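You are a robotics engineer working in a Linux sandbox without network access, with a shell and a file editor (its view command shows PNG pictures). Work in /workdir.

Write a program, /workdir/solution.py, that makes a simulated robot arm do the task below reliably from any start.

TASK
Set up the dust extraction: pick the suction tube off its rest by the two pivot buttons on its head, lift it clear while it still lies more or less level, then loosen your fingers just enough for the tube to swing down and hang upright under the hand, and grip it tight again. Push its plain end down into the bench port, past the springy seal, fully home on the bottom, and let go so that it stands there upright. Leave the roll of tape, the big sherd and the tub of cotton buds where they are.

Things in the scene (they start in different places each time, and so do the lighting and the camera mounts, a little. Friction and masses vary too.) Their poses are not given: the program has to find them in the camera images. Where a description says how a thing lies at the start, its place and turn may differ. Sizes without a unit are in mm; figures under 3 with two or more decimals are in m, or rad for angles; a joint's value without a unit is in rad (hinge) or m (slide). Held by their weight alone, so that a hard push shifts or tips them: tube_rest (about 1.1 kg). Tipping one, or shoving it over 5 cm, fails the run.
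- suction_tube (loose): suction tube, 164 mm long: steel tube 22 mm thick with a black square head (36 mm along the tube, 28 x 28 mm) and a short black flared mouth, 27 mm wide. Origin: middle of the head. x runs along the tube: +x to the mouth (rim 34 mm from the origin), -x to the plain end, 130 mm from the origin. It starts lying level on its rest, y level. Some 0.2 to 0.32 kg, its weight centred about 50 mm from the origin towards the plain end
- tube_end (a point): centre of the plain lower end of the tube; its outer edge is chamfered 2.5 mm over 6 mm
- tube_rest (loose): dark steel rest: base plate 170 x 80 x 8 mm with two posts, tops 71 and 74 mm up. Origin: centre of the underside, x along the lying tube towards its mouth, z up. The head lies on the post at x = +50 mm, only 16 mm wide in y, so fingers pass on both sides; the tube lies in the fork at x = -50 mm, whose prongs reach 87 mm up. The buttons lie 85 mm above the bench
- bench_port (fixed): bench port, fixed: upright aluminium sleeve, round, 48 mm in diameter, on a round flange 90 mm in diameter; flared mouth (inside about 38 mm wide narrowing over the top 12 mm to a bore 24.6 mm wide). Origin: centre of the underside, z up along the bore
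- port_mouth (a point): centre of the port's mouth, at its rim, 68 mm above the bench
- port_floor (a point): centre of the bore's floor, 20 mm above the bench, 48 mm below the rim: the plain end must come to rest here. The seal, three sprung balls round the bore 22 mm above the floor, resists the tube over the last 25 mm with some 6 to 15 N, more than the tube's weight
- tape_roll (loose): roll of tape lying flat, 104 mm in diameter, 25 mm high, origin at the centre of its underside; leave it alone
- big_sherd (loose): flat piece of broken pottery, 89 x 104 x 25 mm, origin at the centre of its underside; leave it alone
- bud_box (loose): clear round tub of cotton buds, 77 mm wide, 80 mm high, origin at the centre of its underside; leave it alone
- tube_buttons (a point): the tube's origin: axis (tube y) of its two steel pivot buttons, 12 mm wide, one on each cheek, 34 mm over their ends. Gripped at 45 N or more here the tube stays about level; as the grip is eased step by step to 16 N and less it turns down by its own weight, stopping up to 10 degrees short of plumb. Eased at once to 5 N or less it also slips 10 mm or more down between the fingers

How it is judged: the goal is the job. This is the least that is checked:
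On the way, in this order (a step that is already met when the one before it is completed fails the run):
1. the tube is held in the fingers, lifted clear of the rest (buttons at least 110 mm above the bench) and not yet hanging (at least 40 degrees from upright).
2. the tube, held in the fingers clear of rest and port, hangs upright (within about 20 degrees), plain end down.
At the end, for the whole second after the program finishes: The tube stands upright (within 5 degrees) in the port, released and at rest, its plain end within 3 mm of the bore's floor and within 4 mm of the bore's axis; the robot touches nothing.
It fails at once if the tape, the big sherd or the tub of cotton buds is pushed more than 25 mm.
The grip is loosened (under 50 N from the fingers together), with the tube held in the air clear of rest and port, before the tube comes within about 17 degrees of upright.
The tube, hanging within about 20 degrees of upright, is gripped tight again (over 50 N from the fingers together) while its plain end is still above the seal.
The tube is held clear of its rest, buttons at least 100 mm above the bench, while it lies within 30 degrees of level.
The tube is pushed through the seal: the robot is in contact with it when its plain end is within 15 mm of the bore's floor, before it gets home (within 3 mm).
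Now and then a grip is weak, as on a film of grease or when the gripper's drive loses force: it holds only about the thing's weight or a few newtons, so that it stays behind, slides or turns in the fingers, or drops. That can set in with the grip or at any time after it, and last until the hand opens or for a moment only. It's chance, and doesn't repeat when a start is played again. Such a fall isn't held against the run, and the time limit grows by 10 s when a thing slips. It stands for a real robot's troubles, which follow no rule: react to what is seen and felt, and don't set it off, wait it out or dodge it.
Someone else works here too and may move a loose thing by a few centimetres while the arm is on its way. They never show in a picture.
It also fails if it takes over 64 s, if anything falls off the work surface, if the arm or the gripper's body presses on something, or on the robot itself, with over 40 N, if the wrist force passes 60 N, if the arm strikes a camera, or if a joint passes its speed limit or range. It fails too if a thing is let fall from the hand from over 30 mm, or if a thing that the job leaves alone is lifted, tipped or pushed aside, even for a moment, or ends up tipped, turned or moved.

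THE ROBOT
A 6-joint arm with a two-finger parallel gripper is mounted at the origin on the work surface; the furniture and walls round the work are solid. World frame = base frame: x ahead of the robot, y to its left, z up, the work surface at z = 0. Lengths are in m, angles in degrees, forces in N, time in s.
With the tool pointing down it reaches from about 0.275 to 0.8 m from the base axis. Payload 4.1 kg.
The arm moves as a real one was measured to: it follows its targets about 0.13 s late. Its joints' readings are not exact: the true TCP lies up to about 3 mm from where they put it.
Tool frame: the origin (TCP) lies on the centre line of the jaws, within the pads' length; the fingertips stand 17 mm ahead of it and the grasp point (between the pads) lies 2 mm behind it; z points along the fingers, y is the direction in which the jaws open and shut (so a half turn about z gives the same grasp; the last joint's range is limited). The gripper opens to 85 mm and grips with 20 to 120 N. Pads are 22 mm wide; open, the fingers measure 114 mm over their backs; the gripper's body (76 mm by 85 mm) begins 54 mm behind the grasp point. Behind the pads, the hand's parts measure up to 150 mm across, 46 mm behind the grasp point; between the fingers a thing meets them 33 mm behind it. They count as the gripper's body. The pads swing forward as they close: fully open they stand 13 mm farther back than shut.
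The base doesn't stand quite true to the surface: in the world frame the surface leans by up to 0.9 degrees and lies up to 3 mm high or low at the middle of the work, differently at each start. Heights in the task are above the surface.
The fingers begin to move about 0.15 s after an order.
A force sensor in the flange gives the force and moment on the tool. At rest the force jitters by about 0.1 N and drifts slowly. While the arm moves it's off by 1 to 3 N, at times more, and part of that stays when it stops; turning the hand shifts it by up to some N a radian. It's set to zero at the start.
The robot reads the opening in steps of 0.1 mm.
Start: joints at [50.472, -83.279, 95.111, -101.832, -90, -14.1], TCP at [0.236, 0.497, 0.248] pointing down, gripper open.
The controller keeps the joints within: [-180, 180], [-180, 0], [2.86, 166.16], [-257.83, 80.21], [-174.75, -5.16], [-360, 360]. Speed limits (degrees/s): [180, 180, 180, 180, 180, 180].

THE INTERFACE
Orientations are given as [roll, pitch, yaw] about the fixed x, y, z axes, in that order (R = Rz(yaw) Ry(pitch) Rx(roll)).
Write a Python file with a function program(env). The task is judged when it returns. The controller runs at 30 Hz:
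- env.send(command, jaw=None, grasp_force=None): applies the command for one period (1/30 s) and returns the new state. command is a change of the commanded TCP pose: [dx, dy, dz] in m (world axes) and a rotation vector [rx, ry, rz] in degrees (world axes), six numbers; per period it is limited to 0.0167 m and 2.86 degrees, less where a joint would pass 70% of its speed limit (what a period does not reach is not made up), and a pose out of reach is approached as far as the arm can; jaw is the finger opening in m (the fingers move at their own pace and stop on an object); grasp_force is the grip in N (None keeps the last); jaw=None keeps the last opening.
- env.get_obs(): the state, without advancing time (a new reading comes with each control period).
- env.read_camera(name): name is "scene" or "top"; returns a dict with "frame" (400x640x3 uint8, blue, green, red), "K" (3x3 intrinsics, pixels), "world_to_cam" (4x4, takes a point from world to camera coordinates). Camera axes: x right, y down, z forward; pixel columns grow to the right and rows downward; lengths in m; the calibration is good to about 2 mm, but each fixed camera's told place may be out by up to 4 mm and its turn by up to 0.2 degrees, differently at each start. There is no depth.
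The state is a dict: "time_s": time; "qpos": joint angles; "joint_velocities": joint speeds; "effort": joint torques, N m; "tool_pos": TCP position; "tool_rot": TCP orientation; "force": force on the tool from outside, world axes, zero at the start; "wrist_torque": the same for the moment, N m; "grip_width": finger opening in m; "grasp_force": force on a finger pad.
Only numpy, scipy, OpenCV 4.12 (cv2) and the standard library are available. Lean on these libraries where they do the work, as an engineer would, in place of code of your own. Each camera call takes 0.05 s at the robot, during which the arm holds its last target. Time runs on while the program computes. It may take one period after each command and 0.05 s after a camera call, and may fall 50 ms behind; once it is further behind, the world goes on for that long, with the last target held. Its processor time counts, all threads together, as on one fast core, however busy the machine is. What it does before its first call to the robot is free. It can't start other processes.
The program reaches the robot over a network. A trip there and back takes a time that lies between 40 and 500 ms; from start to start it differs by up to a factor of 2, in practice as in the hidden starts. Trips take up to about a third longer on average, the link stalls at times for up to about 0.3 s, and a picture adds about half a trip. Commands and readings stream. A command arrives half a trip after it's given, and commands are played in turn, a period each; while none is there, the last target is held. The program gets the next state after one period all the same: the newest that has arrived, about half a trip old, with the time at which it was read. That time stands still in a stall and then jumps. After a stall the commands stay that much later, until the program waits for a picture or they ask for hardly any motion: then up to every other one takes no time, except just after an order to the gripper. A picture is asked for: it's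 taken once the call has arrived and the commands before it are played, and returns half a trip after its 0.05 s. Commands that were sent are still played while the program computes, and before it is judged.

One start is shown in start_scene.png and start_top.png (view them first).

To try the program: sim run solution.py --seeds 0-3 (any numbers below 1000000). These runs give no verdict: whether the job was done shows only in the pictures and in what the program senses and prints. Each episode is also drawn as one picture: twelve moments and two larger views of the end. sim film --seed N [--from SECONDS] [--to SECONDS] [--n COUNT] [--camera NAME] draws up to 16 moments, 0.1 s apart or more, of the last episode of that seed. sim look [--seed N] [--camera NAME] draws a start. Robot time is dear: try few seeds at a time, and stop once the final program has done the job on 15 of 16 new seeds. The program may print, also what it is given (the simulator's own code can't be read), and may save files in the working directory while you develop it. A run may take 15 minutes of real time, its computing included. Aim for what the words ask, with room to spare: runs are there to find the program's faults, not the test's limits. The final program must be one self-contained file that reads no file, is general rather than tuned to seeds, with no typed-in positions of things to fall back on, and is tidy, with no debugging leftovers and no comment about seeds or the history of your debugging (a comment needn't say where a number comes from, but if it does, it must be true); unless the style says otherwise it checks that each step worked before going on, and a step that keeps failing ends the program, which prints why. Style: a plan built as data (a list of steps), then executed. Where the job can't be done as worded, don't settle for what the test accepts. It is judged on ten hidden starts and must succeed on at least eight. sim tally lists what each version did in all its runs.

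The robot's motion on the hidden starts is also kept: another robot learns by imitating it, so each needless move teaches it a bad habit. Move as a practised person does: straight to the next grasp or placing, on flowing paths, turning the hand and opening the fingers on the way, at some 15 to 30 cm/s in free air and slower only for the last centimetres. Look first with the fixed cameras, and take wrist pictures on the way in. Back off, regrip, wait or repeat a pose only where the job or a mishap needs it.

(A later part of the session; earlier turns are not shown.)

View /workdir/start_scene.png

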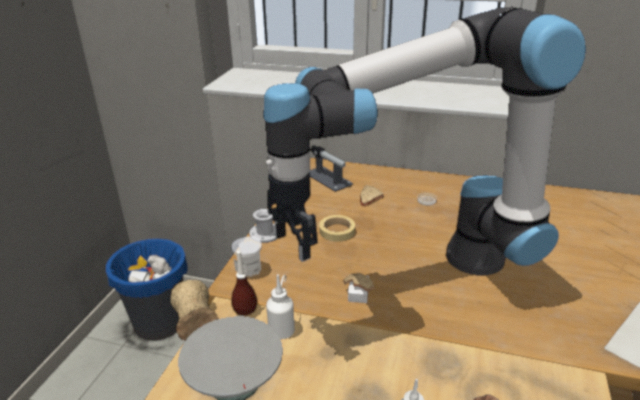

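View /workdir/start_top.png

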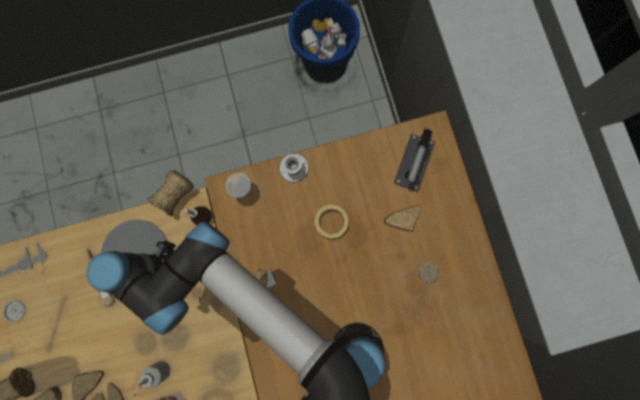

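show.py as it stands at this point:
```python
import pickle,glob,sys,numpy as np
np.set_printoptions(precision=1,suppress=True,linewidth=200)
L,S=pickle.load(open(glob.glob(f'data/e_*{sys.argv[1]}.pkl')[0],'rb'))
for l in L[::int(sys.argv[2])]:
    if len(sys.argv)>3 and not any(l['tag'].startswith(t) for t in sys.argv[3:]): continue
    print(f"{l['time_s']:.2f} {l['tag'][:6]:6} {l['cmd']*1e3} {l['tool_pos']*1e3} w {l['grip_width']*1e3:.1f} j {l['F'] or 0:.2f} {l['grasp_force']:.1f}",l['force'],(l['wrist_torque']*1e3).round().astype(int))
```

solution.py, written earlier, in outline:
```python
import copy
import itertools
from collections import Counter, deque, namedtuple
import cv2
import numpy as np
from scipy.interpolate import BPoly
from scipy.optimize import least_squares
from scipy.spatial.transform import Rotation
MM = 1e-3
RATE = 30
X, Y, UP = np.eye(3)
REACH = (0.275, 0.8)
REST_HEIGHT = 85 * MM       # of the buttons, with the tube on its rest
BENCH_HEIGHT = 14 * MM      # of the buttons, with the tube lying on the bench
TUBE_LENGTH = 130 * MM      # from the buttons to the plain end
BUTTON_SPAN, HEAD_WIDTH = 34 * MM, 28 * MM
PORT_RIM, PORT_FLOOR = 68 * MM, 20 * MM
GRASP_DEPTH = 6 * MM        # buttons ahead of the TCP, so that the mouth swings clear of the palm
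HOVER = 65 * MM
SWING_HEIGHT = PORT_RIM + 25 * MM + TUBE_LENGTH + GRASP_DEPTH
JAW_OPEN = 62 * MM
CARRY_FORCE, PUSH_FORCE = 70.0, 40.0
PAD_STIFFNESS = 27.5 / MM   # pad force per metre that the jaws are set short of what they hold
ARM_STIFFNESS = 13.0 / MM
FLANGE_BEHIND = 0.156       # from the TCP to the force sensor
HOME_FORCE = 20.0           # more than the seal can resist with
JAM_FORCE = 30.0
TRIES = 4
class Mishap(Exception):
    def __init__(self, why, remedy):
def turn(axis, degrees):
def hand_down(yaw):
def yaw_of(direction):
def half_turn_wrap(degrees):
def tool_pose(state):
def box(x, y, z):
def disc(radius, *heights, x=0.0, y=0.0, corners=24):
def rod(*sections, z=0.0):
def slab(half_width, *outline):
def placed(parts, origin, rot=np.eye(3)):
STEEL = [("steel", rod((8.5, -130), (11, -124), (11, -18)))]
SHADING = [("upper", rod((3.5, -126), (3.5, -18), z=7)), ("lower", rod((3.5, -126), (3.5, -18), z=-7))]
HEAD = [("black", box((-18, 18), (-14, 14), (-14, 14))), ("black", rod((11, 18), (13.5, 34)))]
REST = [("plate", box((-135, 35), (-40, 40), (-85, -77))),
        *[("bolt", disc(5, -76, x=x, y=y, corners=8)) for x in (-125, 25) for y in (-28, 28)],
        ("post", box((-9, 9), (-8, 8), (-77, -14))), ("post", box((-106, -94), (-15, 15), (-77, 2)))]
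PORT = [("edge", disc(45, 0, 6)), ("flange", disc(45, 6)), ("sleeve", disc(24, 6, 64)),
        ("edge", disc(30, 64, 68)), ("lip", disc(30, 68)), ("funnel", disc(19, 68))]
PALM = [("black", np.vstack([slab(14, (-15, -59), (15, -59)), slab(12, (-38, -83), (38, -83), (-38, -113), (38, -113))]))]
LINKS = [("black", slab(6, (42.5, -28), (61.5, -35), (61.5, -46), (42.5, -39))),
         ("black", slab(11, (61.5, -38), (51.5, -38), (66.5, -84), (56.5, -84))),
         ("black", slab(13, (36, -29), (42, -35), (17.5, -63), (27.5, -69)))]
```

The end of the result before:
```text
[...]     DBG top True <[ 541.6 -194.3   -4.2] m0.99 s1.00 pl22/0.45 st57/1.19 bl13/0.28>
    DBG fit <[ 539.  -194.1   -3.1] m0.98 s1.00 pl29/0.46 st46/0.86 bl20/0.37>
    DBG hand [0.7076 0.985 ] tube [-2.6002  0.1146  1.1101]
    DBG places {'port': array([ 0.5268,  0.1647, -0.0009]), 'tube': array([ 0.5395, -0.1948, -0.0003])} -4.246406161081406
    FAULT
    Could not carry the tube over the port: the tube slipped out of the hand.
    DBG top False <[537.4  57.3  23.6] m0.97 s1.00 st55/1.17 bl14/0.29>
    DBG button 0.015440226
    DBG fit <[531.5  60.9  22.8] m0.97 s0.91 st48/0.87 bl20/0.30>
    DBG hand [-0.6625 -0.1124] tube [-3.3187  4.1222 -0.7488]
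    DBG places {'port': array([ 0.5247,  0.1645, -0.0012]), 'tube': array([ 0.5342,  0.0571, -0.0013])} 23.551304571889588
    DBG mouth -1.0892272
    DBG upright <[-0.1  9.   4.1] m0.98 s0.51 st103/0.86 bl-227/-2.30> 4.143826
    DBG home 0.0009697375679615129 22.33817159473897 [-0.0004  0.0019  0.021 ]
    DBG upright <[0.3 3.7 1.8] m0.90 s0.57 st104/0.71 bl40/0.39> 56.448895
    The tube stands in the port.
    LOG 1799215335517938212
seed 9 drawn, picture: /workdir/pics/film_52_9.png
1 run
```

```bash
cd /workdir; mk(){ (cat solution.py wrap.py; echo "FT=$2"; cat fault.py) > $1.py; }
mk fA "('carry_to_port',30,.045,9)"; sim run fA.py --seeds 18-23 | grep -v -e printed -e 'DBG port' -e 'DBG early' -e misfit -e onset -e places -e 'DBG hand' -e mouth -e drawn
```

```text
seed 18: stopped at 16.76 s: the force at the wrist passed 60 N (16.76 s, 1.95 s of it while the program computed)
  peaks (forces smoothed over 0.04 s; joint_speed as a share of its limit): {'wrist_N': 71.24, 'joint_speed': 0.24}
    DBG top True <[584.7 -96.9 340.1] m0.99 s1.00 pl23/0.53 st50/1.13 bl10/0.23>
    DBG fit <[ 587.7 -105.6  339.5] m0.96 s1.00 pl28/0.50 st47/0.87 bl22/0.41>
    FAULT
    Could not check that it lies level: the tube slipped out of the hand.
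    DBG upright <[-6.7 48.8 -1.1] m0.93 s0.30 st0/0.00 bl97/1.52> 1.5146484
    Could not regrasp the tube in the port: the tube does not stand in the port.
    DBG top False <[507.    6.8 341.6] m0.96 s1.00 st50/1.19 bl18/0.43>
    DBG button 1.1367986
    Could not find the tube and the port: it has rolled onto a button.
    DBG fit <[504.1   4.8 339.5] m0.90 s0.53 st51/1.15 bl18/0.68>
    DBG fits [<[504.1   4.8 339.5] m0.90 s0.53 st51/1.15 bl18/0.68>, <[503.6   3.1 338.6] m0.90 s0.56 st51/1.15 bl18/0.64>, <[499.9  -4.  334.7] m0.90 s0.69 st50/1.22 bl20/0.75>, <[501.8  -0.3 336.8] m0.90 s0.61 st50/1.19 bl19/0.66>]
    LOG 1799215368600327554
seed 19: ran (47.03 s, 2.86 s of it while the program computed)
  peaks (forces smoothed over 0.04 s; joint_speed as a share of its limit): {'wrist_N': 29.13, 'joint_speed': 0.58}
    DBG top True <[543.6 -90.9 325.3] m0.98 s1.00 pl23/0.52 st52/1.19 bl11/0.26>
    DBG fit <[538.4 -92.5 324.3] m0.97 s1.00 pl17/0.47 st34/0.65 bl23/0.43>
    FAULT
    Could not check that it lies level: the tube slipped out of the hand.
    DBG upright <[-20.7   6.4  13.7] m0.65 s0.59 st56/1.10 bl134/1.01> 3.5952692
    Could not regrasp the tube in the port: the tube does not stand in the port.
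    DBG top False <[501.3  24.2 347.1] m0.95 s1.00 st53/1.31 bl19/0.45>
    DBG button 1.0421209
    Could not find the tube and the port: it has rolled onto a button.
    DBG fit <[500.4  17.8 343.8] m0.88 s0.75 st42/1.51 bl17/0.41>
    DBG fits [<[500.4  17.8 343.8] m0.88 s0.75 st42/1.51 bl17/0.41>, <[500.7  17.1 343.3] m0.88 s0.75 st41/1.51 bl17/0.41>, <[500.8  17.2 343.5] m0.88 s0.74 st41/1.51 bl17/0.42>]
    DBG top False <[ 566.8 -216.2  334.3] m0.97 s1.00 st51/1.18 bl11/0.27>
    DBG button 0.033875704
    DBG fit <[ 561.9 -215.6  333.4] m0.91 s1.00 st37/0.98 bl21/0.50>
    DBG upright <[-4.7  9.1 -1.9] m0.99 s0.51 st99/0.72 bl-163/-1.17> 42.27501
    DBG home -0.01042632862559727 20.95826953601791 [ 0.0007 -0.      0.0096]
    DBG upright <[ 1.8  1.5 -0.7] m0.96 s0.51 st93/0.69 bl31/0.25> 47.315266
    The tube stands in the port.
    LOG 1799215400457817280
seed 20: stopped at 35.72 s: the arm or the gripper's body pressed on something with over 40 N (gripper body/arm wrist3 on sill_0_c0) (35.72 s, 2.84 s of it while the program computed)
  peaks (forces smoothed over 0.04 s; joint_speed as a share of its limit): {'wrist_N': 43.71, 'joint_speed': 0.62}
    DBG top True <[ 559.9 -216.4    1.3] m0.97 s1.00 pl21/0.61 st48/1.30 bl13/0.34>
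    DBG fit <[ 563.2 -215.8    1.2] m0.98 s1.00 pl36/0.63 st53/1.07 bl19/0.40>
    FAULT
    Could not carry the tube over the port: the tube slipped out of the hand.
    DBG top False <[488.4  36.2  36.8] m0.92 s1.00 st50/1.27 bl14/0.43>
    DBG button 1.2331607
    Could not find the tube and the port: it has rolled onto a button.
    DBG fit <[492.3  38.1  35. ] m0.90 s1.00 st69/1.24 bl15/0.27>
    DBG fits [<[492.3  38.1  35. ] m0.90 s1.00 st69/1.24 bl15/0.27>, <[492.3  38.   35.2] m0.90 s1.00 st69/1.24 bl16/0.28>, <[492.2  38.1  35.1] m0.90 s1.00 st69/1.24 bl15/0.27>, <[492.3  38.1  35.1] m0.90 s1.00 st69/1.24 bl15/0.27>]
    DBG top False <[ 191.2 -365.3  315.4] m0.91 s1.00 st48/1.62 bl15/0.50>
    DBG button 1.0262024
    Could not find the tube and the port: it has rolled onto a button.
    DBG fit <[ 194.4 -361.9  315.4] m0.00 s0.00 >
    DBG fits []
    LOG 1799215382236055767
seed 21: ran (34.61 s, 3.11 s of it while the program computed)
  peaks (forces smoothed over 0.04 s; joint_speed as a share of its limit): {'wrist_N': 1.31, 'joint_speed': 0.28}
    DBG top False <[ 712.6 -162.4  287.9] m0.94 s1.00 st47/1.00 bl13/0.45>
    DBG button 0.02122593
    DBG fit <[ 712.8 -172.7  291.3] m0.97 s1.00 st35/0.90 bl36/0.80>
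    DBG fits []
    Could not grasp the buttons: the fingers got no firm grip.
    DBG fit <[ 713.9 -178.4  291.1] m0.97 s1.00 st35/0.87 bl36/0.79>
    DBG fits [<[ 731.3 -241.4  290. ] m0.98 s1.00 st36/0.78 bl36/0.78>, <[ 686.3 -100.3  287.2] m0.97 s1.00 st35/0.95 bl35/0.87>]
    Could not grasp the buttons: the fingers got no firm grip.
    DBG top False <[ 712.  -162.1  287.7] m0.94 s1.00 st47/1.01 bl13/0.45>
    DBG button 0.049345493
    DBG fit <[ 710.6 -164.4  291.2] m0.97 s1.00 st35/0.93 bl36/0.80>
    DBG fits []
    Could not grasp the buttons: the fingers got no firm grip.
    DBG top False <[ 712.  -162.5  287.6] m0.94 s1.00 st47/1.00 bl13/0.45>
    DBG button 0.024339199
    DBG fit <[ 711.  -164.4  291.2] m0.97 s1.00 st35/0.93 bl36/0.82>
    DBG fits [<[ 732.9 -248.1  289.7] m0.97 s1.00 st36/0.82 bl36/0.78>, <[ 687.2 -101.6  287.5] m0.97 s1.00 st35/0.94 bl35/0.86>]
    Could not grasp the buttons: the fingers got no firm grip.
    Giving up.
    LOG 1799215379507595156
seed 22: ran (30.9 s, 1.87 s of it while the program computed)
  peaks (forces smoothed over 0.04 s; joint_speed as a share of its limit): {'wrist_N': 28.57, 'joint_speed': 0.39}
    DBG top True <[ 569.1 -164.5   13.7] m0.99 s1.00 pl26/0.49 st66/1.27 bl13/0.25>
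    DBG fit <[ 571.3 -164.3   13.8] m0.98 s1.00 pl27/0.51 st42/0.88 bl21/0.46>
    FAULT
    Could not check that it lies level: the tube slipped out of the hand.
    DBG upright <[7.7 7.8 6. ] m-29.60 s0.57 st149/1.20 bl83/0.96> 0.48177084
    Could not regrasp the tube in the port: the tube does not stand in the port.
    DBG top False <[481.5 -68.5 336.2] m0.98 s1.00 st65/1.26 bl15/0.28>
    DBG button 0.011218786
    DBG fit <[483.7 -63.2 336.3] m0.92 s0.59 st63/1.48 bl21/0.61>
    Could not carry the tube over the port: the tube slipped out of the hand.
    DBG fit <[482.  -60.5 336.9] m0.92 s0.58 st61/1.40 bl20/0.61>
    DBG upright <[1.3 9.4 3.8] m0.97 s0.52 st95/0.93 bl-273/-3.13> 18.409397
    DBG home -0.00069355870231513 24.057324431383194 [0.0002 0.0007 0.0193]
    DBG upright <[-0.9  3.5  0.5] m0.96 s0.58 st93/0.67 bl51/0.57> 9.62028
    The tube stands in the port.
    LOG 1799215406331899302
seed 23: ran (39.99 s, 4.83 s of it while the program computed)
  peaks (forces smoothed over 0.04 s; joint_speed as a share of its limit): {'wrist_N': 5.46, 'joint_speed': 0.61}
    DBG top True <[587.5 145.2 324. ] m0.98 s1.00 pl17/0.51 st45/1.24 bl7/0.18>
    DBG fit <[589.1 145.2 324. ] m0.97 s1.00 pl29/0.64 st65/1.60 bl31/0.61>
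    Could not carry the tube over the port: the tube slipped out of the hand.
    DBG fit <[588.7 144.7 323.6] m0.97 s1.00 pl28/0.63 st64/1.53 bl31/0.60>
    FAULT
    Could not carry the tube over the port: the tube slipped out of the hand.
    DBG top True <[530.4  47.8 318.7   1.1  -0.9  -0.7] m0.82 s1.00 pl31/0.91 st43/1.35 bl8/0.26>
    DBG fit <[537.4  73.4 322.9] m0.80 s1.00 pl44/1.17 st22/0.52 bl46/0.97>
    DBG fits []
    Could not look again from the side: the tube is no longer where it was.
    DBG top True <[530.9  48.1 319.   -0.2  -4.1  -2. ] m0.82 s1.00 pl31/0.92 st43/1.34 bl9/0.28>
    DBG fit <[538.6  76.  324. ] m0.79 s1.00 pl44/1.15 st21/0.51 bl45/0.97>
    DBG fits []
    Could not look again from the side: the tube is no longer where it was.
    DBG top True <[529.6  48.7 319.    8.6 -17.9 -11.2] m0.85 s1.00 pl31/0.87 st43/1.25 bl9/0.29>
    DBG fit <[530.1  70.3 320.3] m0.57 s1.00 pl43/1.04 st23/0.59 bl46/1.03>
    DBG fits []
    Could not look again from the side: the tube is no longer where it was.
    DBG top True <[530.   48.8 318.9   7.2  -4.8  -4.5] m0.84 s1.00 pl30/0.89 st43/1.32 bl9/0.28>
    DBG fit <[518.   63.2 312.7] m0.56 s1.00 pl44/1.05 st25/0.68 bl47/1.05>
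    DBG fits []
    Could not look again from the side: the tube is no longer where it was.
    Giving up.
    LOG 1799215422995815091
6 run
```

```bash
cd /workdir; python3 - <<'E'
from solution import *
import pickle,glob
ims=[]
for n,i in(('95156',0),('27554',1),('15091',1),('55767',1),('55767',2),('17280',2)):
    L,S=pickle.load(open(glob.glob(f'data/e_*{n}.pkl')[0],'rb')); S=[s for s in S if s[1]=='top'][i]
    ims.append(cv2.resize(S[2]['frame'][90:350,200:520],None,fx=2,fy=2,interpolation=cv2.INTER_CUBIC))
    if n=='95156':
        v=View(S[2],S[3]).for_bench()
        for st in tube_candidates(v,True,(.4,0),.4,range(0,360,12)): print(st,v.fit(lying_model(True),st))
cv2.imwrite('pics/a.png',np.vstack([np.hstack(ims[i:i+3]) for i in range(0,6,3)]))
E
python3 show.py 27554 2 roll | tail -12|cut -c1-150;  sim film --seed 20 --from 19 --to 27 --n 16
```

View /workdir/pics/a.png

```text
[ 500. -384.   24.] Fit(x=array([ 495.7891352 , -403.13244948,   15.52342454]), match=np.float64(0.9608298346536386), shown=np.float64(1.0), shade={'plate': np.float64(10.552886489695515), 'bolt': np.float64(13.662828314572943), 'post': np.float64(9.673343829666415), 'steel': np.float64(60.210496033437124), 'black': np.float64(53.07129930678664)}, relief={'plate': np.float64(0.27077623327398687), 'bolt': np.float64(0.6806272308478396), 'post': np.float64(0.25030482730723835), 'steel': np.float64(0.9465941346658295), 'black': np.float64(0.9140866999405877)})
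[ 472. -392.   24.] Fit(x=array([ 484.71629492, -408.40700326,   14.2140609 ]), match=np.float64(0.9607806137454484), shown=np.float64(1.0), shade={'plate': np.float64(10.529438386611462), 'bolt': np.float64(14.29343256638259), 'post': np.float64(9.292881393616916), 'steel': np.float64(61.00889598856054), 'black': np.float64(56.91188287009635)}, relief={'plate': np.float64(0.2739225698800565), 'bolt': np.float64(0.7065552837443145), 'post': np.float64(0.2427350337381836), 'steel': np.float64(0.9655063365701966), 'black': np.float64(0.9714723942259751)})
[ 452. -396.   24.] Fit(x=array([ 456.71318666, -415.07417608,   14.69469369]), match=np.float64(0.9619739983854061), shown=np.float64(1.0), shade={'plate': np.float64(10.23947323691135), 'bolt': np.float64(14.205918947011275), 'post': np.float64(9.491563131830631), 'steel': np.float64(60.32270246129317), 'black': np.float64(55.3131321757048)}, relief={'plate': np.float64(0.26499448172960943), 'bolt': np.float64(0.6893560974033203), 'post': np.float64(0.24608750463871756), 'steel': np.float64(0.9562290055458983), 'black': np.float64(0.9352974714752732)})
15.93 roll_o [506.3   4.4 114.6] [506.3   4.4 115. ] w 62.0 j 62.00 0.0 [2.  0.8 0.7] [  9   6 -69]
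15.99 roll_o [506.    4.3 112.9] [506.3   4.4 115. ] w 62.0 j 62.00 0.0 [2.2 0.8 0.5] [ 28   5 -80]
16.06 roll_o [505.3   4.1 109.3] [506.3   4.4 114.9] w 62.0 j 62.00 0.0 [2.3 1.2 1. ] [ 23   3 -85]
16.12 roll_o [504.4   3.8 103.5] [506.3   4.3 114.3] w 62.0 j 62.00 0.0 [3.2 1.4 0.2] [  23   -2 -113]
16.19 roll_o [503.5   3.5  96. ] [505.9   4.3 112.4] w 62.0 j 62.00 0.0 [3.  1.7 0.9] [  34    4 -115]
16.26 roll_o [502.7   3.3  87.7] [505.4   4.  108.9] w 62.0 j 62.00 0.0 [2.7 0.9 0.9] [ 27 -13 -90]
16.32 roll_o [502.2   3.1  79.2] [504.7   3.8 104.1] w 62.0 j 62.00 0.0 [3.8 1.  0.1] [  22   -6 -109]
16.39 roll_o [501.9   3.   70.7] [503.8   3.5  96.3] w 62.0 j 62.00 0.0 [2.1 1.  0.8] [ -8   1 -75]
16.46 roll_o [501.7   2.9  62.2] [503.    3.3  88.4] w 62.0 j 62.00 0.0 [3.1 1.3 0.7] [  21   18 -115]
16.52 roll_o [501.6   2.9  53.8] [502.5   3.1  80.1] w 62.0 j 62.00 0.0 [5.  0.2 0.2] [  -8    2 -103]
16.59 roll_o [501.6   2.9  45.7] [502.1   3.   71.7] w 62.0 j 62.00 0.0 [ 2.7 -1.3  0.8] [ 19   5 -92]
16.66 roll_o [501.6   2.9  38.9] [501.9   2.9  63.2] w 62.0 j 62.00 0.0 [ 2.2 -0.4  0.1] [ 16   7 -93]
picture: /workdir/pics/part_1_20.png
```

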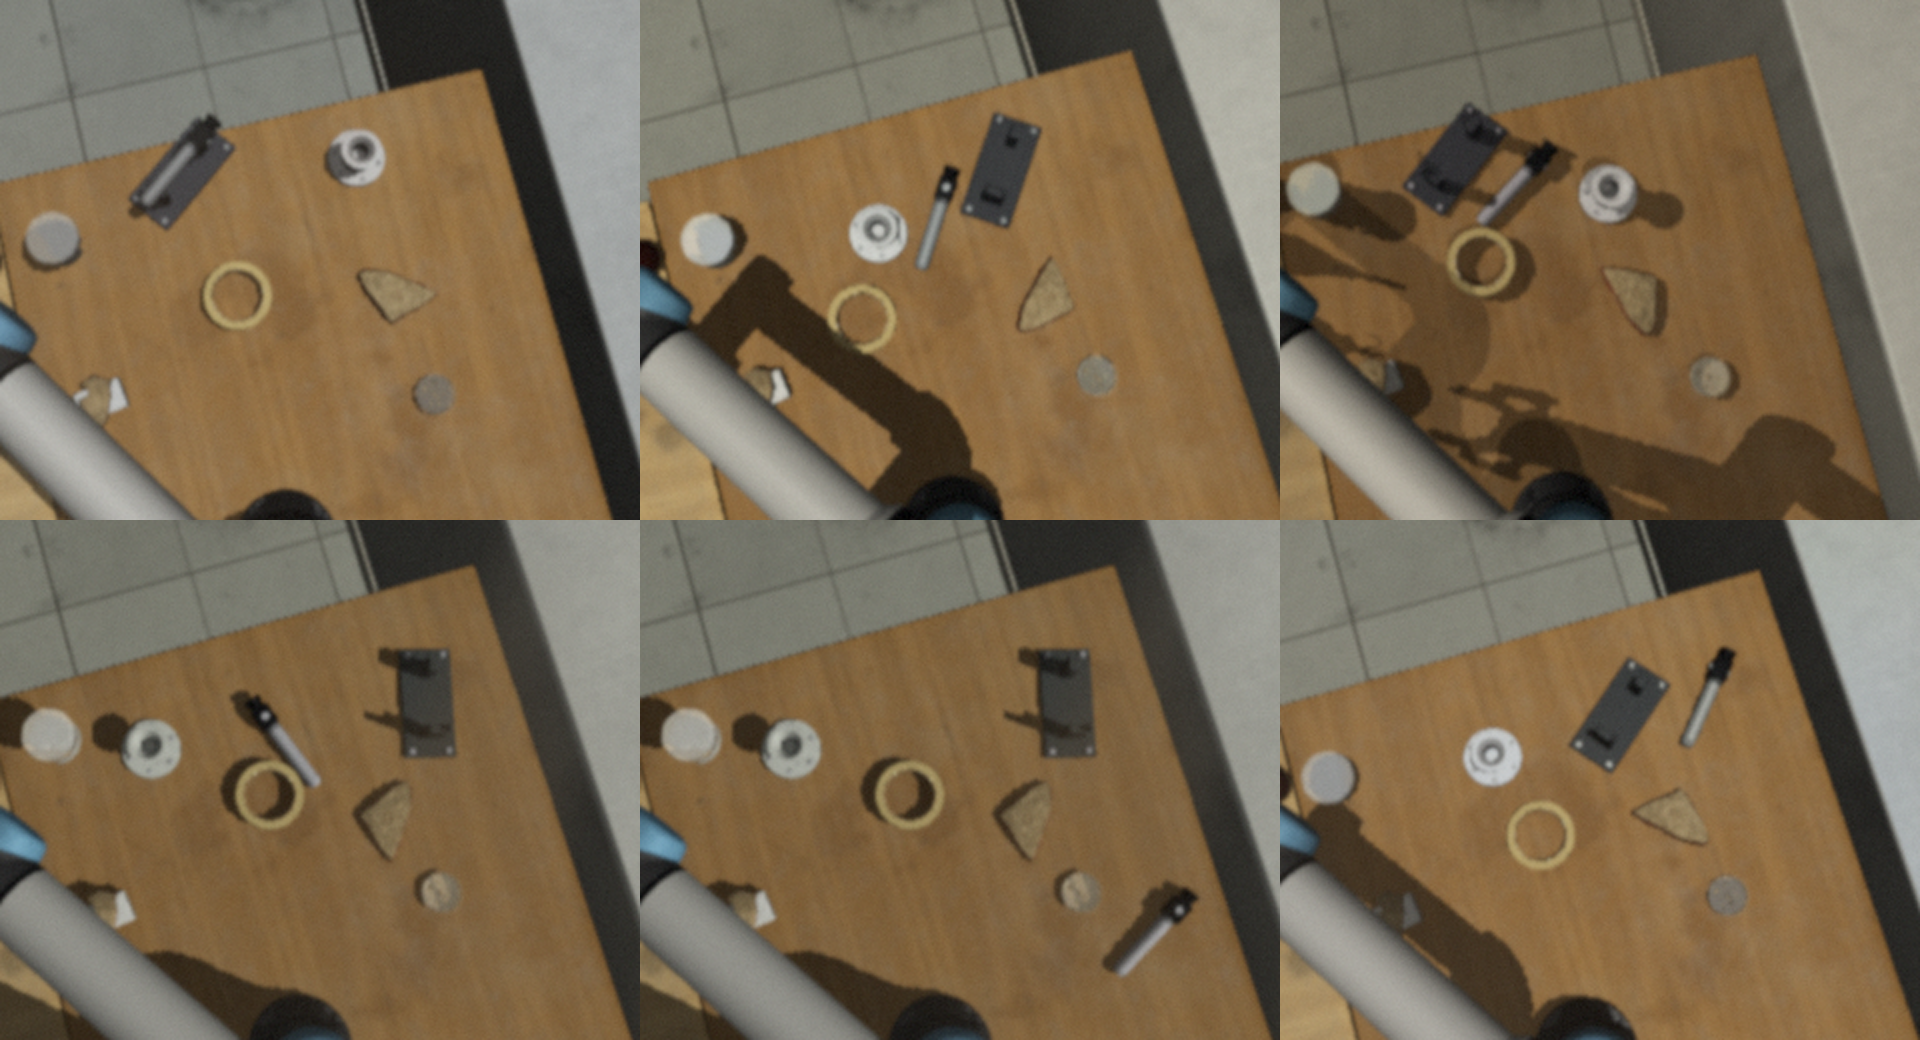

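View /workdir/pics/part_1_20.png

```bash
cd /workdir; python3 show.py 55767 3 roll | cut -c1-150 | sed -n 50,100p; echo; python3 show.py 17280 3 roll | cut -c1-150 | tail -42
```

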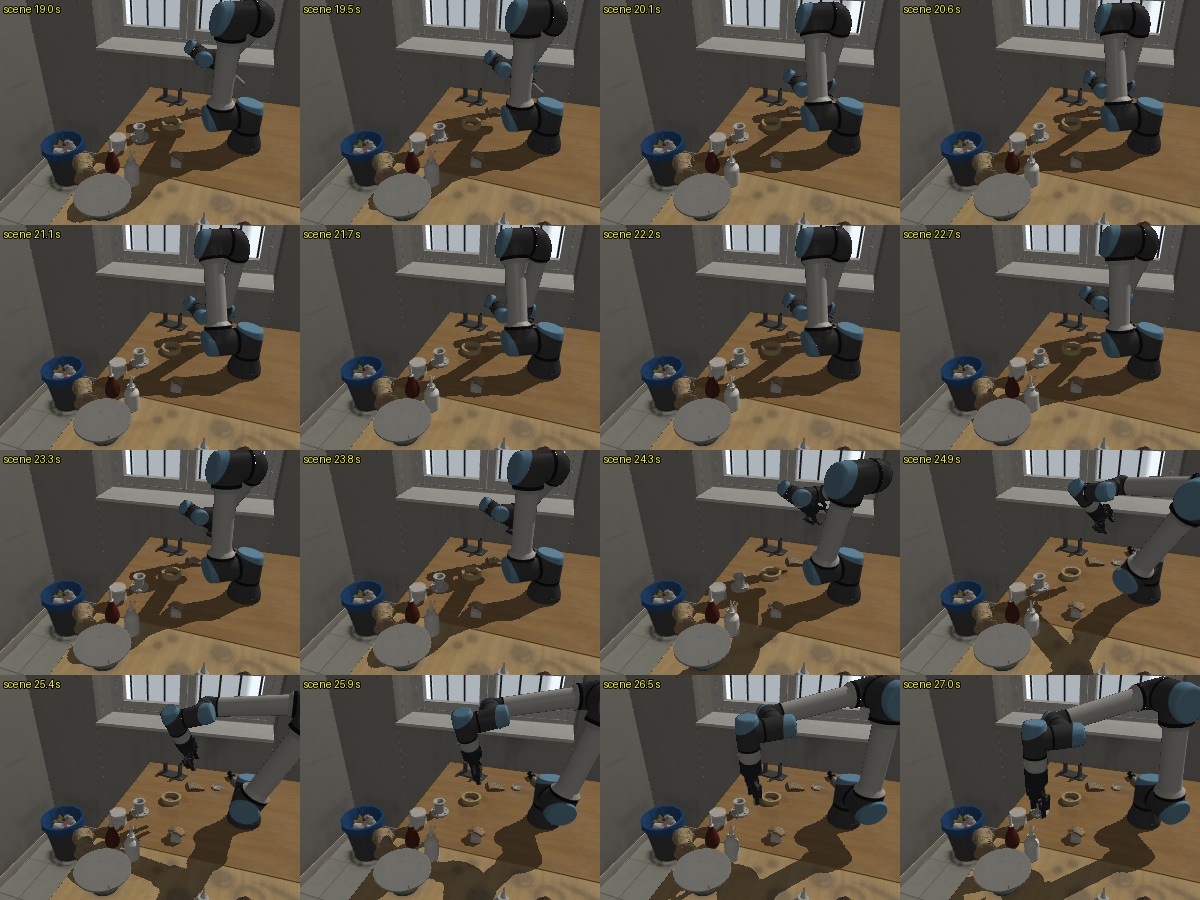

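```text
19.37 roll_o [ 211.  -337.   137.1] [ 211.3 -337.1  173.2] w 26.6 j 0.00 69.6 [ 4.9 -4.2 -2.2] [ 1298 -1411   164]
19.47 roll_o [ 211.  -337.   117.2] [ 211.3 -337.1  154.6] w 26.6 j 0.00 69.6 [ 4.2 -2.6 -4.9] [ 1335 -1480   149]
19.57 roll_o [ 211.  -337.    97.3] [ 211.3 -337.1  134.9] w 26.6 j 0.00 69.6 [ 6.9 -4.  -4. ] [ 1352 -1470   145]
19.67 roll_o [ 211.  -337.    77.4] [ 211.3 -337.1  115.1] w 26.6 j 0.00 69.6 [ 6.5 -4.9 -6.2] [ 1372 -1476   167]
19.77 roll_o [ 211.  -337.    58.3] [ 211.3 -337.1   95.2] w 26.6 j 0.00 69.6 [ 6.  -5.3 -5.3] [ 1352 -1476   144]
19.87 roll_o [ 211.  -337.    43.4] [ 211.3 -337.1   75.5] w 26.6 j 0.00 69.6 [ 6.  -3.4 -4.6] [ 1367 -1488   151]
19.97 roll_o [ 211. -337.   36.] [ 211.2 -337.    57.2] w 26.6 j 0.00 69.6 [ 7.  -3.4 -7.8] [ 1413 -1566   160]
20.07 roll_o [ 211.  -337.    34.4] [ 211.  -336.9   43.7] w 26.6 j 0.00 69.6 [ 5.6 -3.6 -5.5] [ 1438 -1597   139]
20.17 roll_o [ 211.  -337.    34.4] [ 210.9 -336.8   36.8] w 26.6 j 0.00 69.6 [ 5.5 -4.  -6.6] [ 1418 -1550   144]
20.27 roll_o [ 211.  -337.    34.1] [ 211.  -336.8   34.7] w 26.6 j 0.00 69.6 [ 5.9 -4.1 -5. ] [ 1368 -1497   144]
20.36 roll_o [ 211.  -337.    33.4] [ 211.  -336.8   34.2] w 26.6 j 0.00 69.6 [ 5.7 -3.9 -4.7] [ 1334 -1471   147]
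20.47 roll_o [ 211.  -337.    32.6] [ 211.  -336.9   33.8] w 26.6 j 0.00 69.6 [ 5.6 -3.9 -4.7] [ 1351 -1455   152]
20.57 roll_o [ 211.  -337.    31.9] [ 211.  -336.9   33.1] w 26.6 j 0.00 69.6 [ 5.6 -3.9 -4.6] [ 1354 -1464   150]
20.67 roll_o [ 211.  -337.    31.1] [ 211.  -336.9   32.3] w 26.6 j 0.00 69.6 [ 5.4 -4.5 -5. ] [ 1360 -1475   163]
20.77 roll_o [ 211.  -337.    30.4] [ 211.  -336.9   31.6] w 26.6 j 0.00 69.6 [ 5.9 -4.4 -5.7] [ 1369 -1477   164]
20.87 roll_o [ 211.  -337.    29.6] [ 211.  -336.9   30.8] w 26.6 j 0.00 69.6 [ 4.8 -4.2 -5.4] [ 1358 -1490   144]
20.97 roll_o [ 211.  -337.    28.9] [ 211.  -336.9   30.1] w 26.6 j 0.00 69.6 [ 5.9 -4.  -5.2] [ 1355 -1477   158]
21.07 roll_o [ 211.  -337.    30.9] [ 211.  -337.    29.6] w 26.6 j 0.00 75.7 [6.6 0.1 2.6] [ 949 -415 -421]
21.17 roll_o [ 210.4 -337.6   32.1] [ 211.  -337.    29.4] w 26.6 j 31.06 79.9 [7.1 5.4 8. ] [ 922  249 -969]
21.27 roll_o [ 209.5 -338.5   34. ] [ 210.9 -337.    30.4] w 26.6 j 35.65 69.6 [ 5.8 -3.5 -6. ] [ 1381 -1503   153]
21.37 roll_o [ 208.6 -339.4   35.9] [ 210.3 -337.6   32.2] w 30.0 j 40.24 1.6 [ 5.2 -4.6 -5.1] [ 1361 -1452   225]
21.47 roll_o [ 207.7 -340.3   37.8] [ 209.4 -338.5   34.1] w 34.6 j 44.82 0.4 [ 5.  -3.  -4.8] [ 1158 -1074   117]
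21.57 roll_o [ 206.8 -341.2   39.7] [ 208.5 -339.5   36.1] w 39.1 j 49.41 0.0 [ 5.7 -3.3 -3.3] [1027 -959  134]
21.67 roll_o [ 205.9 -342.1   41.6] [ 207.6 -340.4   38. ] w 43.7 j 54.00 0.0 [ 4.9 -4.  -3.6] [1025 -951  140]
21.77 roll_o [ 206.1 -341.9   41.6] [ 206.7 -341.3   39.9] w 48.4 j 54.00 0.0 [ 5.9 -3.5 -2.8] [1022 -949  130]
21.87 roll_o [ 207.9 -340.1   41.8] [ 206.1 -341.9   41.2] w 53.0 j 54.00 0.0 [ 5.6 -3.8 -2.3] [1009 -918  133]
21.97 roll_o [ 212.  -336.    43.7] [ 206.5 -341.4   41.6] w 54.0 j 54.00 0.0 [ 5.  -4.8 -3.3] [1021 -947  152]
22.07 roll_o [ 216.9 -331.1   49.4] [ 208.6 -339.3   42.1] w 54.0 j 54.00 0.0 [ 5.4 -4.1 -2.5] [1033 -954  145]
22.17 roll_o [ 220.6 -327.4   57.5] [ 212.6 -335.3   44.7] w 54.0 j 54.00 0.0 [ 5.6 -3.7 -1.5] [1053 -972  152]
22.27 roll_o [ 223.3 -324.7   66.5] [ 217.1 -330.9   50.5] w 54.0 j 54.00 0.0 [ 6.3 -4.2 -3.8] [1063 -984  150]
22.37 roll_o [ 225.3 -322.7   75.9] [ 220.7 -327.4   58.5] w 54.0 j 54.00 0.0 [ 6.  -4.5 -3. ] [1057 -964  152]
22.47 roll_o [ 226.8 -321.2   85.4] [ 223.4 -324.8   67.4] w 54.0 j 54.00 0.0 [ 6.8 -4.3 -3.4] [1051 -965  152]
22.57 roll_o [ 227.9 -320.1   95. ] [ 225.4 -322.8   76.7] w 54.0 j 54.00 0.0 [ 7.6 -3.4 -1.7] [1041 -944  156]
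22.67 roll_o [ 228.8 -319.2  104.7] [ 226.9 -321.3   86.3] w 54.0 j 54.00 0.0 [ 6.1 -3.7 -3.8] [1050 -960  156]
22.77 roll_o [ 229.4 -318.6  114.5] [ 228.  -320.2   95.9] w 54.0 j 54.00 0.0 [ 6.  -5.4 -2.7] [1048 -957  168]
22.87 roll_o [ 229.9 -318.1  124.2] [ 228.9 -319.3  105.6] w 54.0 j 54.00 0.0 [ 6.3 -4.  -2.4] [1042 -955  154]
22.97 roll_o [ 230.3 -317.7  134. ] [ 229.5 -318.6  115.3] w 54.0 j 54.00 0.0 [ 6.2 -3.8 -2.9] [1042 -951  140]
23.07 roll_o [ 230.5 -317.5  143.7] [ 230.  -318.1  125. ] w 54.0 j 54.00 0.0 [ 7.7 -4.2 -4. ] [1037 -965  153]
23.17 roll_o [ 230.6 -317.4  152.7] [ 230.3 -317.8  134.8] w 54.0 j 54.00 0.0 [ 6.4 -4.1 -3.4] [1023 -935  152]
23.27 roll_o [ 230.6 -317.4  158.8] [ 230.6 -317.6  144.4] w 54.0 j 54.00 0.0 [ 5.5 -3.9 -2.9] [1029 -951  156]
23.37 roll_o [ 230.6 -317.4  161.3] [ 230.7 -317.5  152.8] w 54.0 j 54.00 0.0 [ 4.7 -3.8 -3.1] [1003 -939  138]
23.47 roll_o [ 230.6 -317.4  161.6] [ 230.7 -317.4  158.4] w 54.0 j 54.00 0.0 [ 6.1 -4.  -2.1] [1008 -934  159]
32.12 roll_o [ 194.4 -361.9  114.9] [ 194.4 -361.9  115. ] w 62.0 j 62.00 0.0 [-3.6 -3.6  0.6] [-30  29 -36]
32.22 roll_o [ 194.4 -361.9  112.8] [ 194.4 -361.9  115. ] w 62.0 j 62.00 0.0 [-3.7 -3.7  0.7] [-39  25 -39]
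32.32 roll_o [ 194.4 -361.9  106.4] [ 194.4 -361.9  114.5] w 62.0 j 62.00 0.0 [-3.2 -2.9  0.1] [-30  43 -24]
32.42 roll_o [ 194.4 -361.9   95.5] [ 194.4 -361.9  111.5] w 62.0 j 62.00 0.0 [-4.1 -2.8  1.9] [-21  36 -32]
32.52 roll_o [ 194.4 -361.9   82.8] [ 194.5 -362.1  104.6] w 62.0 j 62.00 0.0 [-3.8 -3.6  2.3] [-39  18 -51]
32.62 roll_o [ 194.4 -361.9   69.9] [ 194.5 -362.1   93.9] w 62.0 j 62.00 0.0 [-3.4 -2.5  1.1] [-31  15 -23]
32.72 roll_o [ 194.4 -361.9   57. ] [ 194.5 -362.    81.5] w 62.0 j 62.00 0.0 [-4.  -1.9  0.2] [-37  40 -34]
32.82 roll_o [ 194.4 -361.9   44.6] [ 194.5 -362.    68.7] w 62.0 j 62.00 0.0 [-3.5 -3.5 -0.2] [-32  23 -39]
32.92 roll_o [ 194.4 -361.9   35. ] [ 194.4 -362.    55.9] w 62.0 j 62.00 0.0 [-3.1 -2.3 -0.5] [-37  36 -31]

21.12 roll_o [ 565.  -223.4   35.8] [ 564.7 -223.2   39.2] w 26.3 j 0.00 70.3 [ 1.6 -0.5 -3.5] [ 1745 -1202   -12]
21.23 roll_o [ 565.  -223.4   35.8] [ 564.8 -223.3   36.2] w 26.3 j 0.00 70.3 [ 0.6  0.1 -3.4] [ 1683 -1164    -9]
21.32 roll_o [ 565.  -223.4   35. ] [ 564.8 -223.3   35.6] w 26.3 j 0.00 70.3 [ 1.1  0.2 -3.6] [ 1645 -1154   -14]
21.42 roll_o [ 565.  -223.4   34.3] [ 564.9 -223.3   35.4] w 26.3 j 0.00 70.3 [ 1.4 -0.5 -3.3] [ 1632 -1131   -12]
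21.52 roll_o [ 565.  -223.4   33.5] [ 564.9 -223.3   34.8] w 26.3 j 0.00 70.3 [ 0.3 -0.8 -3.5] [ 1633 -1128   -12]
21.62 roll_o [ 565.  -223.4   32.8] [ 564.9 -223.3   34.1] w 26.3 j 0.00 70.3 [ 0.9 -1.1 -3. ] [ 1642 -1132     5]
21.73 roll_o [ 565.  -223.4   32.1] [ 564.9 -223.3   33.4] w 26.3 j 0.00 70.3 [ 0.9 -1.2 -3.9] [ 1633 -1138    11]
21.82 roll_o [ 565.  -223.4   31.3] [ 564.9 -223.3   32.6] w 26.3 j 0.00 70.3 [ 1.4 -0.5 -3.8] [ 1623 -1136    -9]
21.92 roll_o [ 565.  -223.4   30.6] [ 564.9 -223.3   32. ] w 26.3 j 0.00 70.3 [ 1.8 -1.4 -3.6] [ 1632 -1133   -14]
22.02 roll_o [ 565.  -223.4   29.9] [ 564.9 -223.3   31.2] w 26.3 j 0.00 70.3 [ 1.6 -1.3 -3.1] [ 1636 -1141    -3]
22.12 roll_o [ 565.  -223.4   29.1] [ 564.9 -223.3   30.4] w 26.3 j 0.00 70.3 [ 1.3 -0.6 -3.9] [ 1633 -1140    -6]
22.23 roll_o [ 565.  -223.4   28.4] [ 564.9 -223.3   29.7] w 26.3 j 0.00 70.3 [ 1.3 -0.6 -3.9] [ 1621 -1141    -7]
22.32 roll_o [ 565.  -223.4   27.7] [ 564.9 -223.3   29. ] w 26.3 j 0.00 70.3 [ 1.4 -0.7 -3.5] [ 1643 -1139    -6]
22.43 roll_o [ 565.  -223.4   27. ] [ 564.9 -223.3   28.2] w 26.3 j 0.00 70.3 [ 0.6 -1.  -2.8] [ 1646 -1129    -1]
22.52 roll_o [ 565.  -223.4   26.2] [ 564.9 -223.3   27.6] w 26.3 j 0.00 70.3 [ 0.7 -0.6 -3.6] [ 1639 -1145     7]
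22.62 roll_o [ 565.  -223.4   25.5] [ 564.9 -223.3   26.8] w 26.3 j 0.00 70.3 [ 0.7 -0.9 -2.9] [ 1640 -1141     8]
22.72 roll_o [ 565.  -223.4   24.7] [ 564.9 -223.3   26.1] w 26.3 j 0.00 70.8 [ 0.7 -0.8 -2. ] [1397 -919  -41]
22.82 roll_o [ 565.  -223.4   26.9] [ 565.  -223.4   25.8] w 26.3 j 0.00 75.0 [-2.1  3.5  6.2] [ 506  498 -970]
22.92 roll_o [ 564.5 -224.1   28.1] [ 565.1 -223.4   25.6] w 26.3 j 31.06 78.9 [-6.1  6.3 13.8] [ -313  1879 -1915]
23.02 roll_o [ 563.9 -225.2   30. ] [ 564.9 -223.3   26.1] w 26.3 j 35.65 70.7 [ 1.2 -0.  -2.1] [1513 -992  -61]
23.12 roll_o [ 563.3 -226.3   31.9] [ 564.5 -223.9   27.5] w 28.4 j 40.24 0.0 [ 1.4 -0.9 -0.2] [1155 -679  -21]
23.22 roll_o [ 562.6 -227.5   33.8] [ 564.  -225.    29.5] w 33.0 j 44.82 0.0 [ 1.5 -0.3 -0.9] [1149 -687   -9]
23.32 roll_o [ 562.  -228.6   35.7] [ 563.4 -226.1   31.4] w 37.6 j 49.41 0.0 [ 0.7  0.3 -0.6] [1138 -691   -4]
23.42 roll_o [ 561.3 -229.7   37.6] [ 562.8 -227.2   33.3] w 42.2 j 54.00 0.0 [ 1.1 -0.3 -0.9] [1133 -685   -3]
23.52 roll_o [ 561.5 -229.4   37.6] [ 562.1 -228.4   35.4] w 47.2 j 54.00 0.0 [ 1.  -0.5 -1.6] [1172 -704  -10]
23.62 roll_o [ 562.8 -227.2   37.8] [ 561.6 -229.3   36.9] w 51.4 j 54.00 0.0 [ 1.3 -0.3 -1.2] [1110 -672  -20]
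23.73 roll_o [ 565.7 -222.2   39.7] [ 561.6 -229.1   37.5] w 54.0 j 54.00 0.2 [ 0.9 -0.8 -1.4] [1206 -719   -9]
23.82 roll_o [ 569.1 -216.2   45.4] [ 562.7 -227.2   37.9] w 54.0 j 54.00 0.1 [-0.2 -1.9 -1.5] [1188 -721   10]
23.93 roll_o [ 571.8 -211.6   53.5] [ 565.2 -222.7   39.8] w 54.0 j 54.00 0.2 [ 0.8 -2.  -2.3] [1236 -758   -2]
24.02 roll_o [ 573.6 -208.4   62.5] [ 568.4 -217.3   44.8] w 54.0 j 54.00 0.0 [ 1.2 -0.2 -1.8] [1212 -711  -10]
24.12 roll_o [ 575.  -205.9   71.9] [ 571.2 -212.6   52.4] w 54.0 j 54.00 0.0 [ 2.4 -0.8 -1.1] [1206 -708  -32]
24.23 roll_o [ 576.1 -204.1   81.4] [ 573.3 -209.1   61.1] w 54.0 j 54.00 0.0 [ 0.5 -0.4 -1.7] [1165 -695    3]
24.32 roll_o [ 576.9 -202.7   91. ] [ 574.7 -206.6   69.6] w 54.0 j 54.00 0.0 [ 1.9 -1.  -2.4] [1154 -702    5]
24.43 roll_o [ 577.5 -201.7  100.7] [ 575.9 -204.5   79.9] w 54.0 j 54.00 0.0 [ 1.3 -0.9 -1.3] [1151 -686   -1]
24.52 roll_o [ 578.  -200.8  110.5] [ 576.8 -203.    89.5] w 54.0 j 54.00 0.0 [ 0.6  0.2 -2. ] [1157 -688    1]
24.62 roll_o [ 578.3 -200.3  120.2] [ 577.4 -202.    98.4] w 54.0 j 54.00 0.0 [ 0.7  0.  -2.1] [1150 -697    4]
24.73 roll_o [ 578.6 -199.8  130. ] [ 577.9 -201.   108.9] w 54.0 j 54.00 0.0 [ 1.1 -1.5 -1.8] [1136 -685    5]
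24.82 roll_o [ 578.7 -199.6  139.7] [ 578.3 -200.4  118.6] w 54.0 j 54.00 0.0 [ 0.9 -0.9 -1.5] [1151 -689    6]
24.93 roll_o [ 578.8 -199.4  148.7] [ 578.6 -199.9  128.4] w 54.0 j 54.00 0.0 [ 1.   0.4 -0.6] [1153 -689    8]
25.02 roll_o [ 578.8 -199.4  154.8] [ 578.7 -199.6  138.1] w 54.0 j 54.00 0.0 [-0.4 -0.4 -0.1] [1139 -689   -4]
25.03 roll_o [ 578.8 -199.4  157.3] [ 578.8 -199.6  138.9] w 54.0 j 54.00 0.0 [-0.1 -0.9  0.1] [1144 -684   -8]
25.23 roll_o [ 578.8 -199.4  157.6] [ 579.  -199.4  152.9] w 54.0 j 54.00 0.0 [ 1.6 -1.  -0.9] [1093 -662    2]
```

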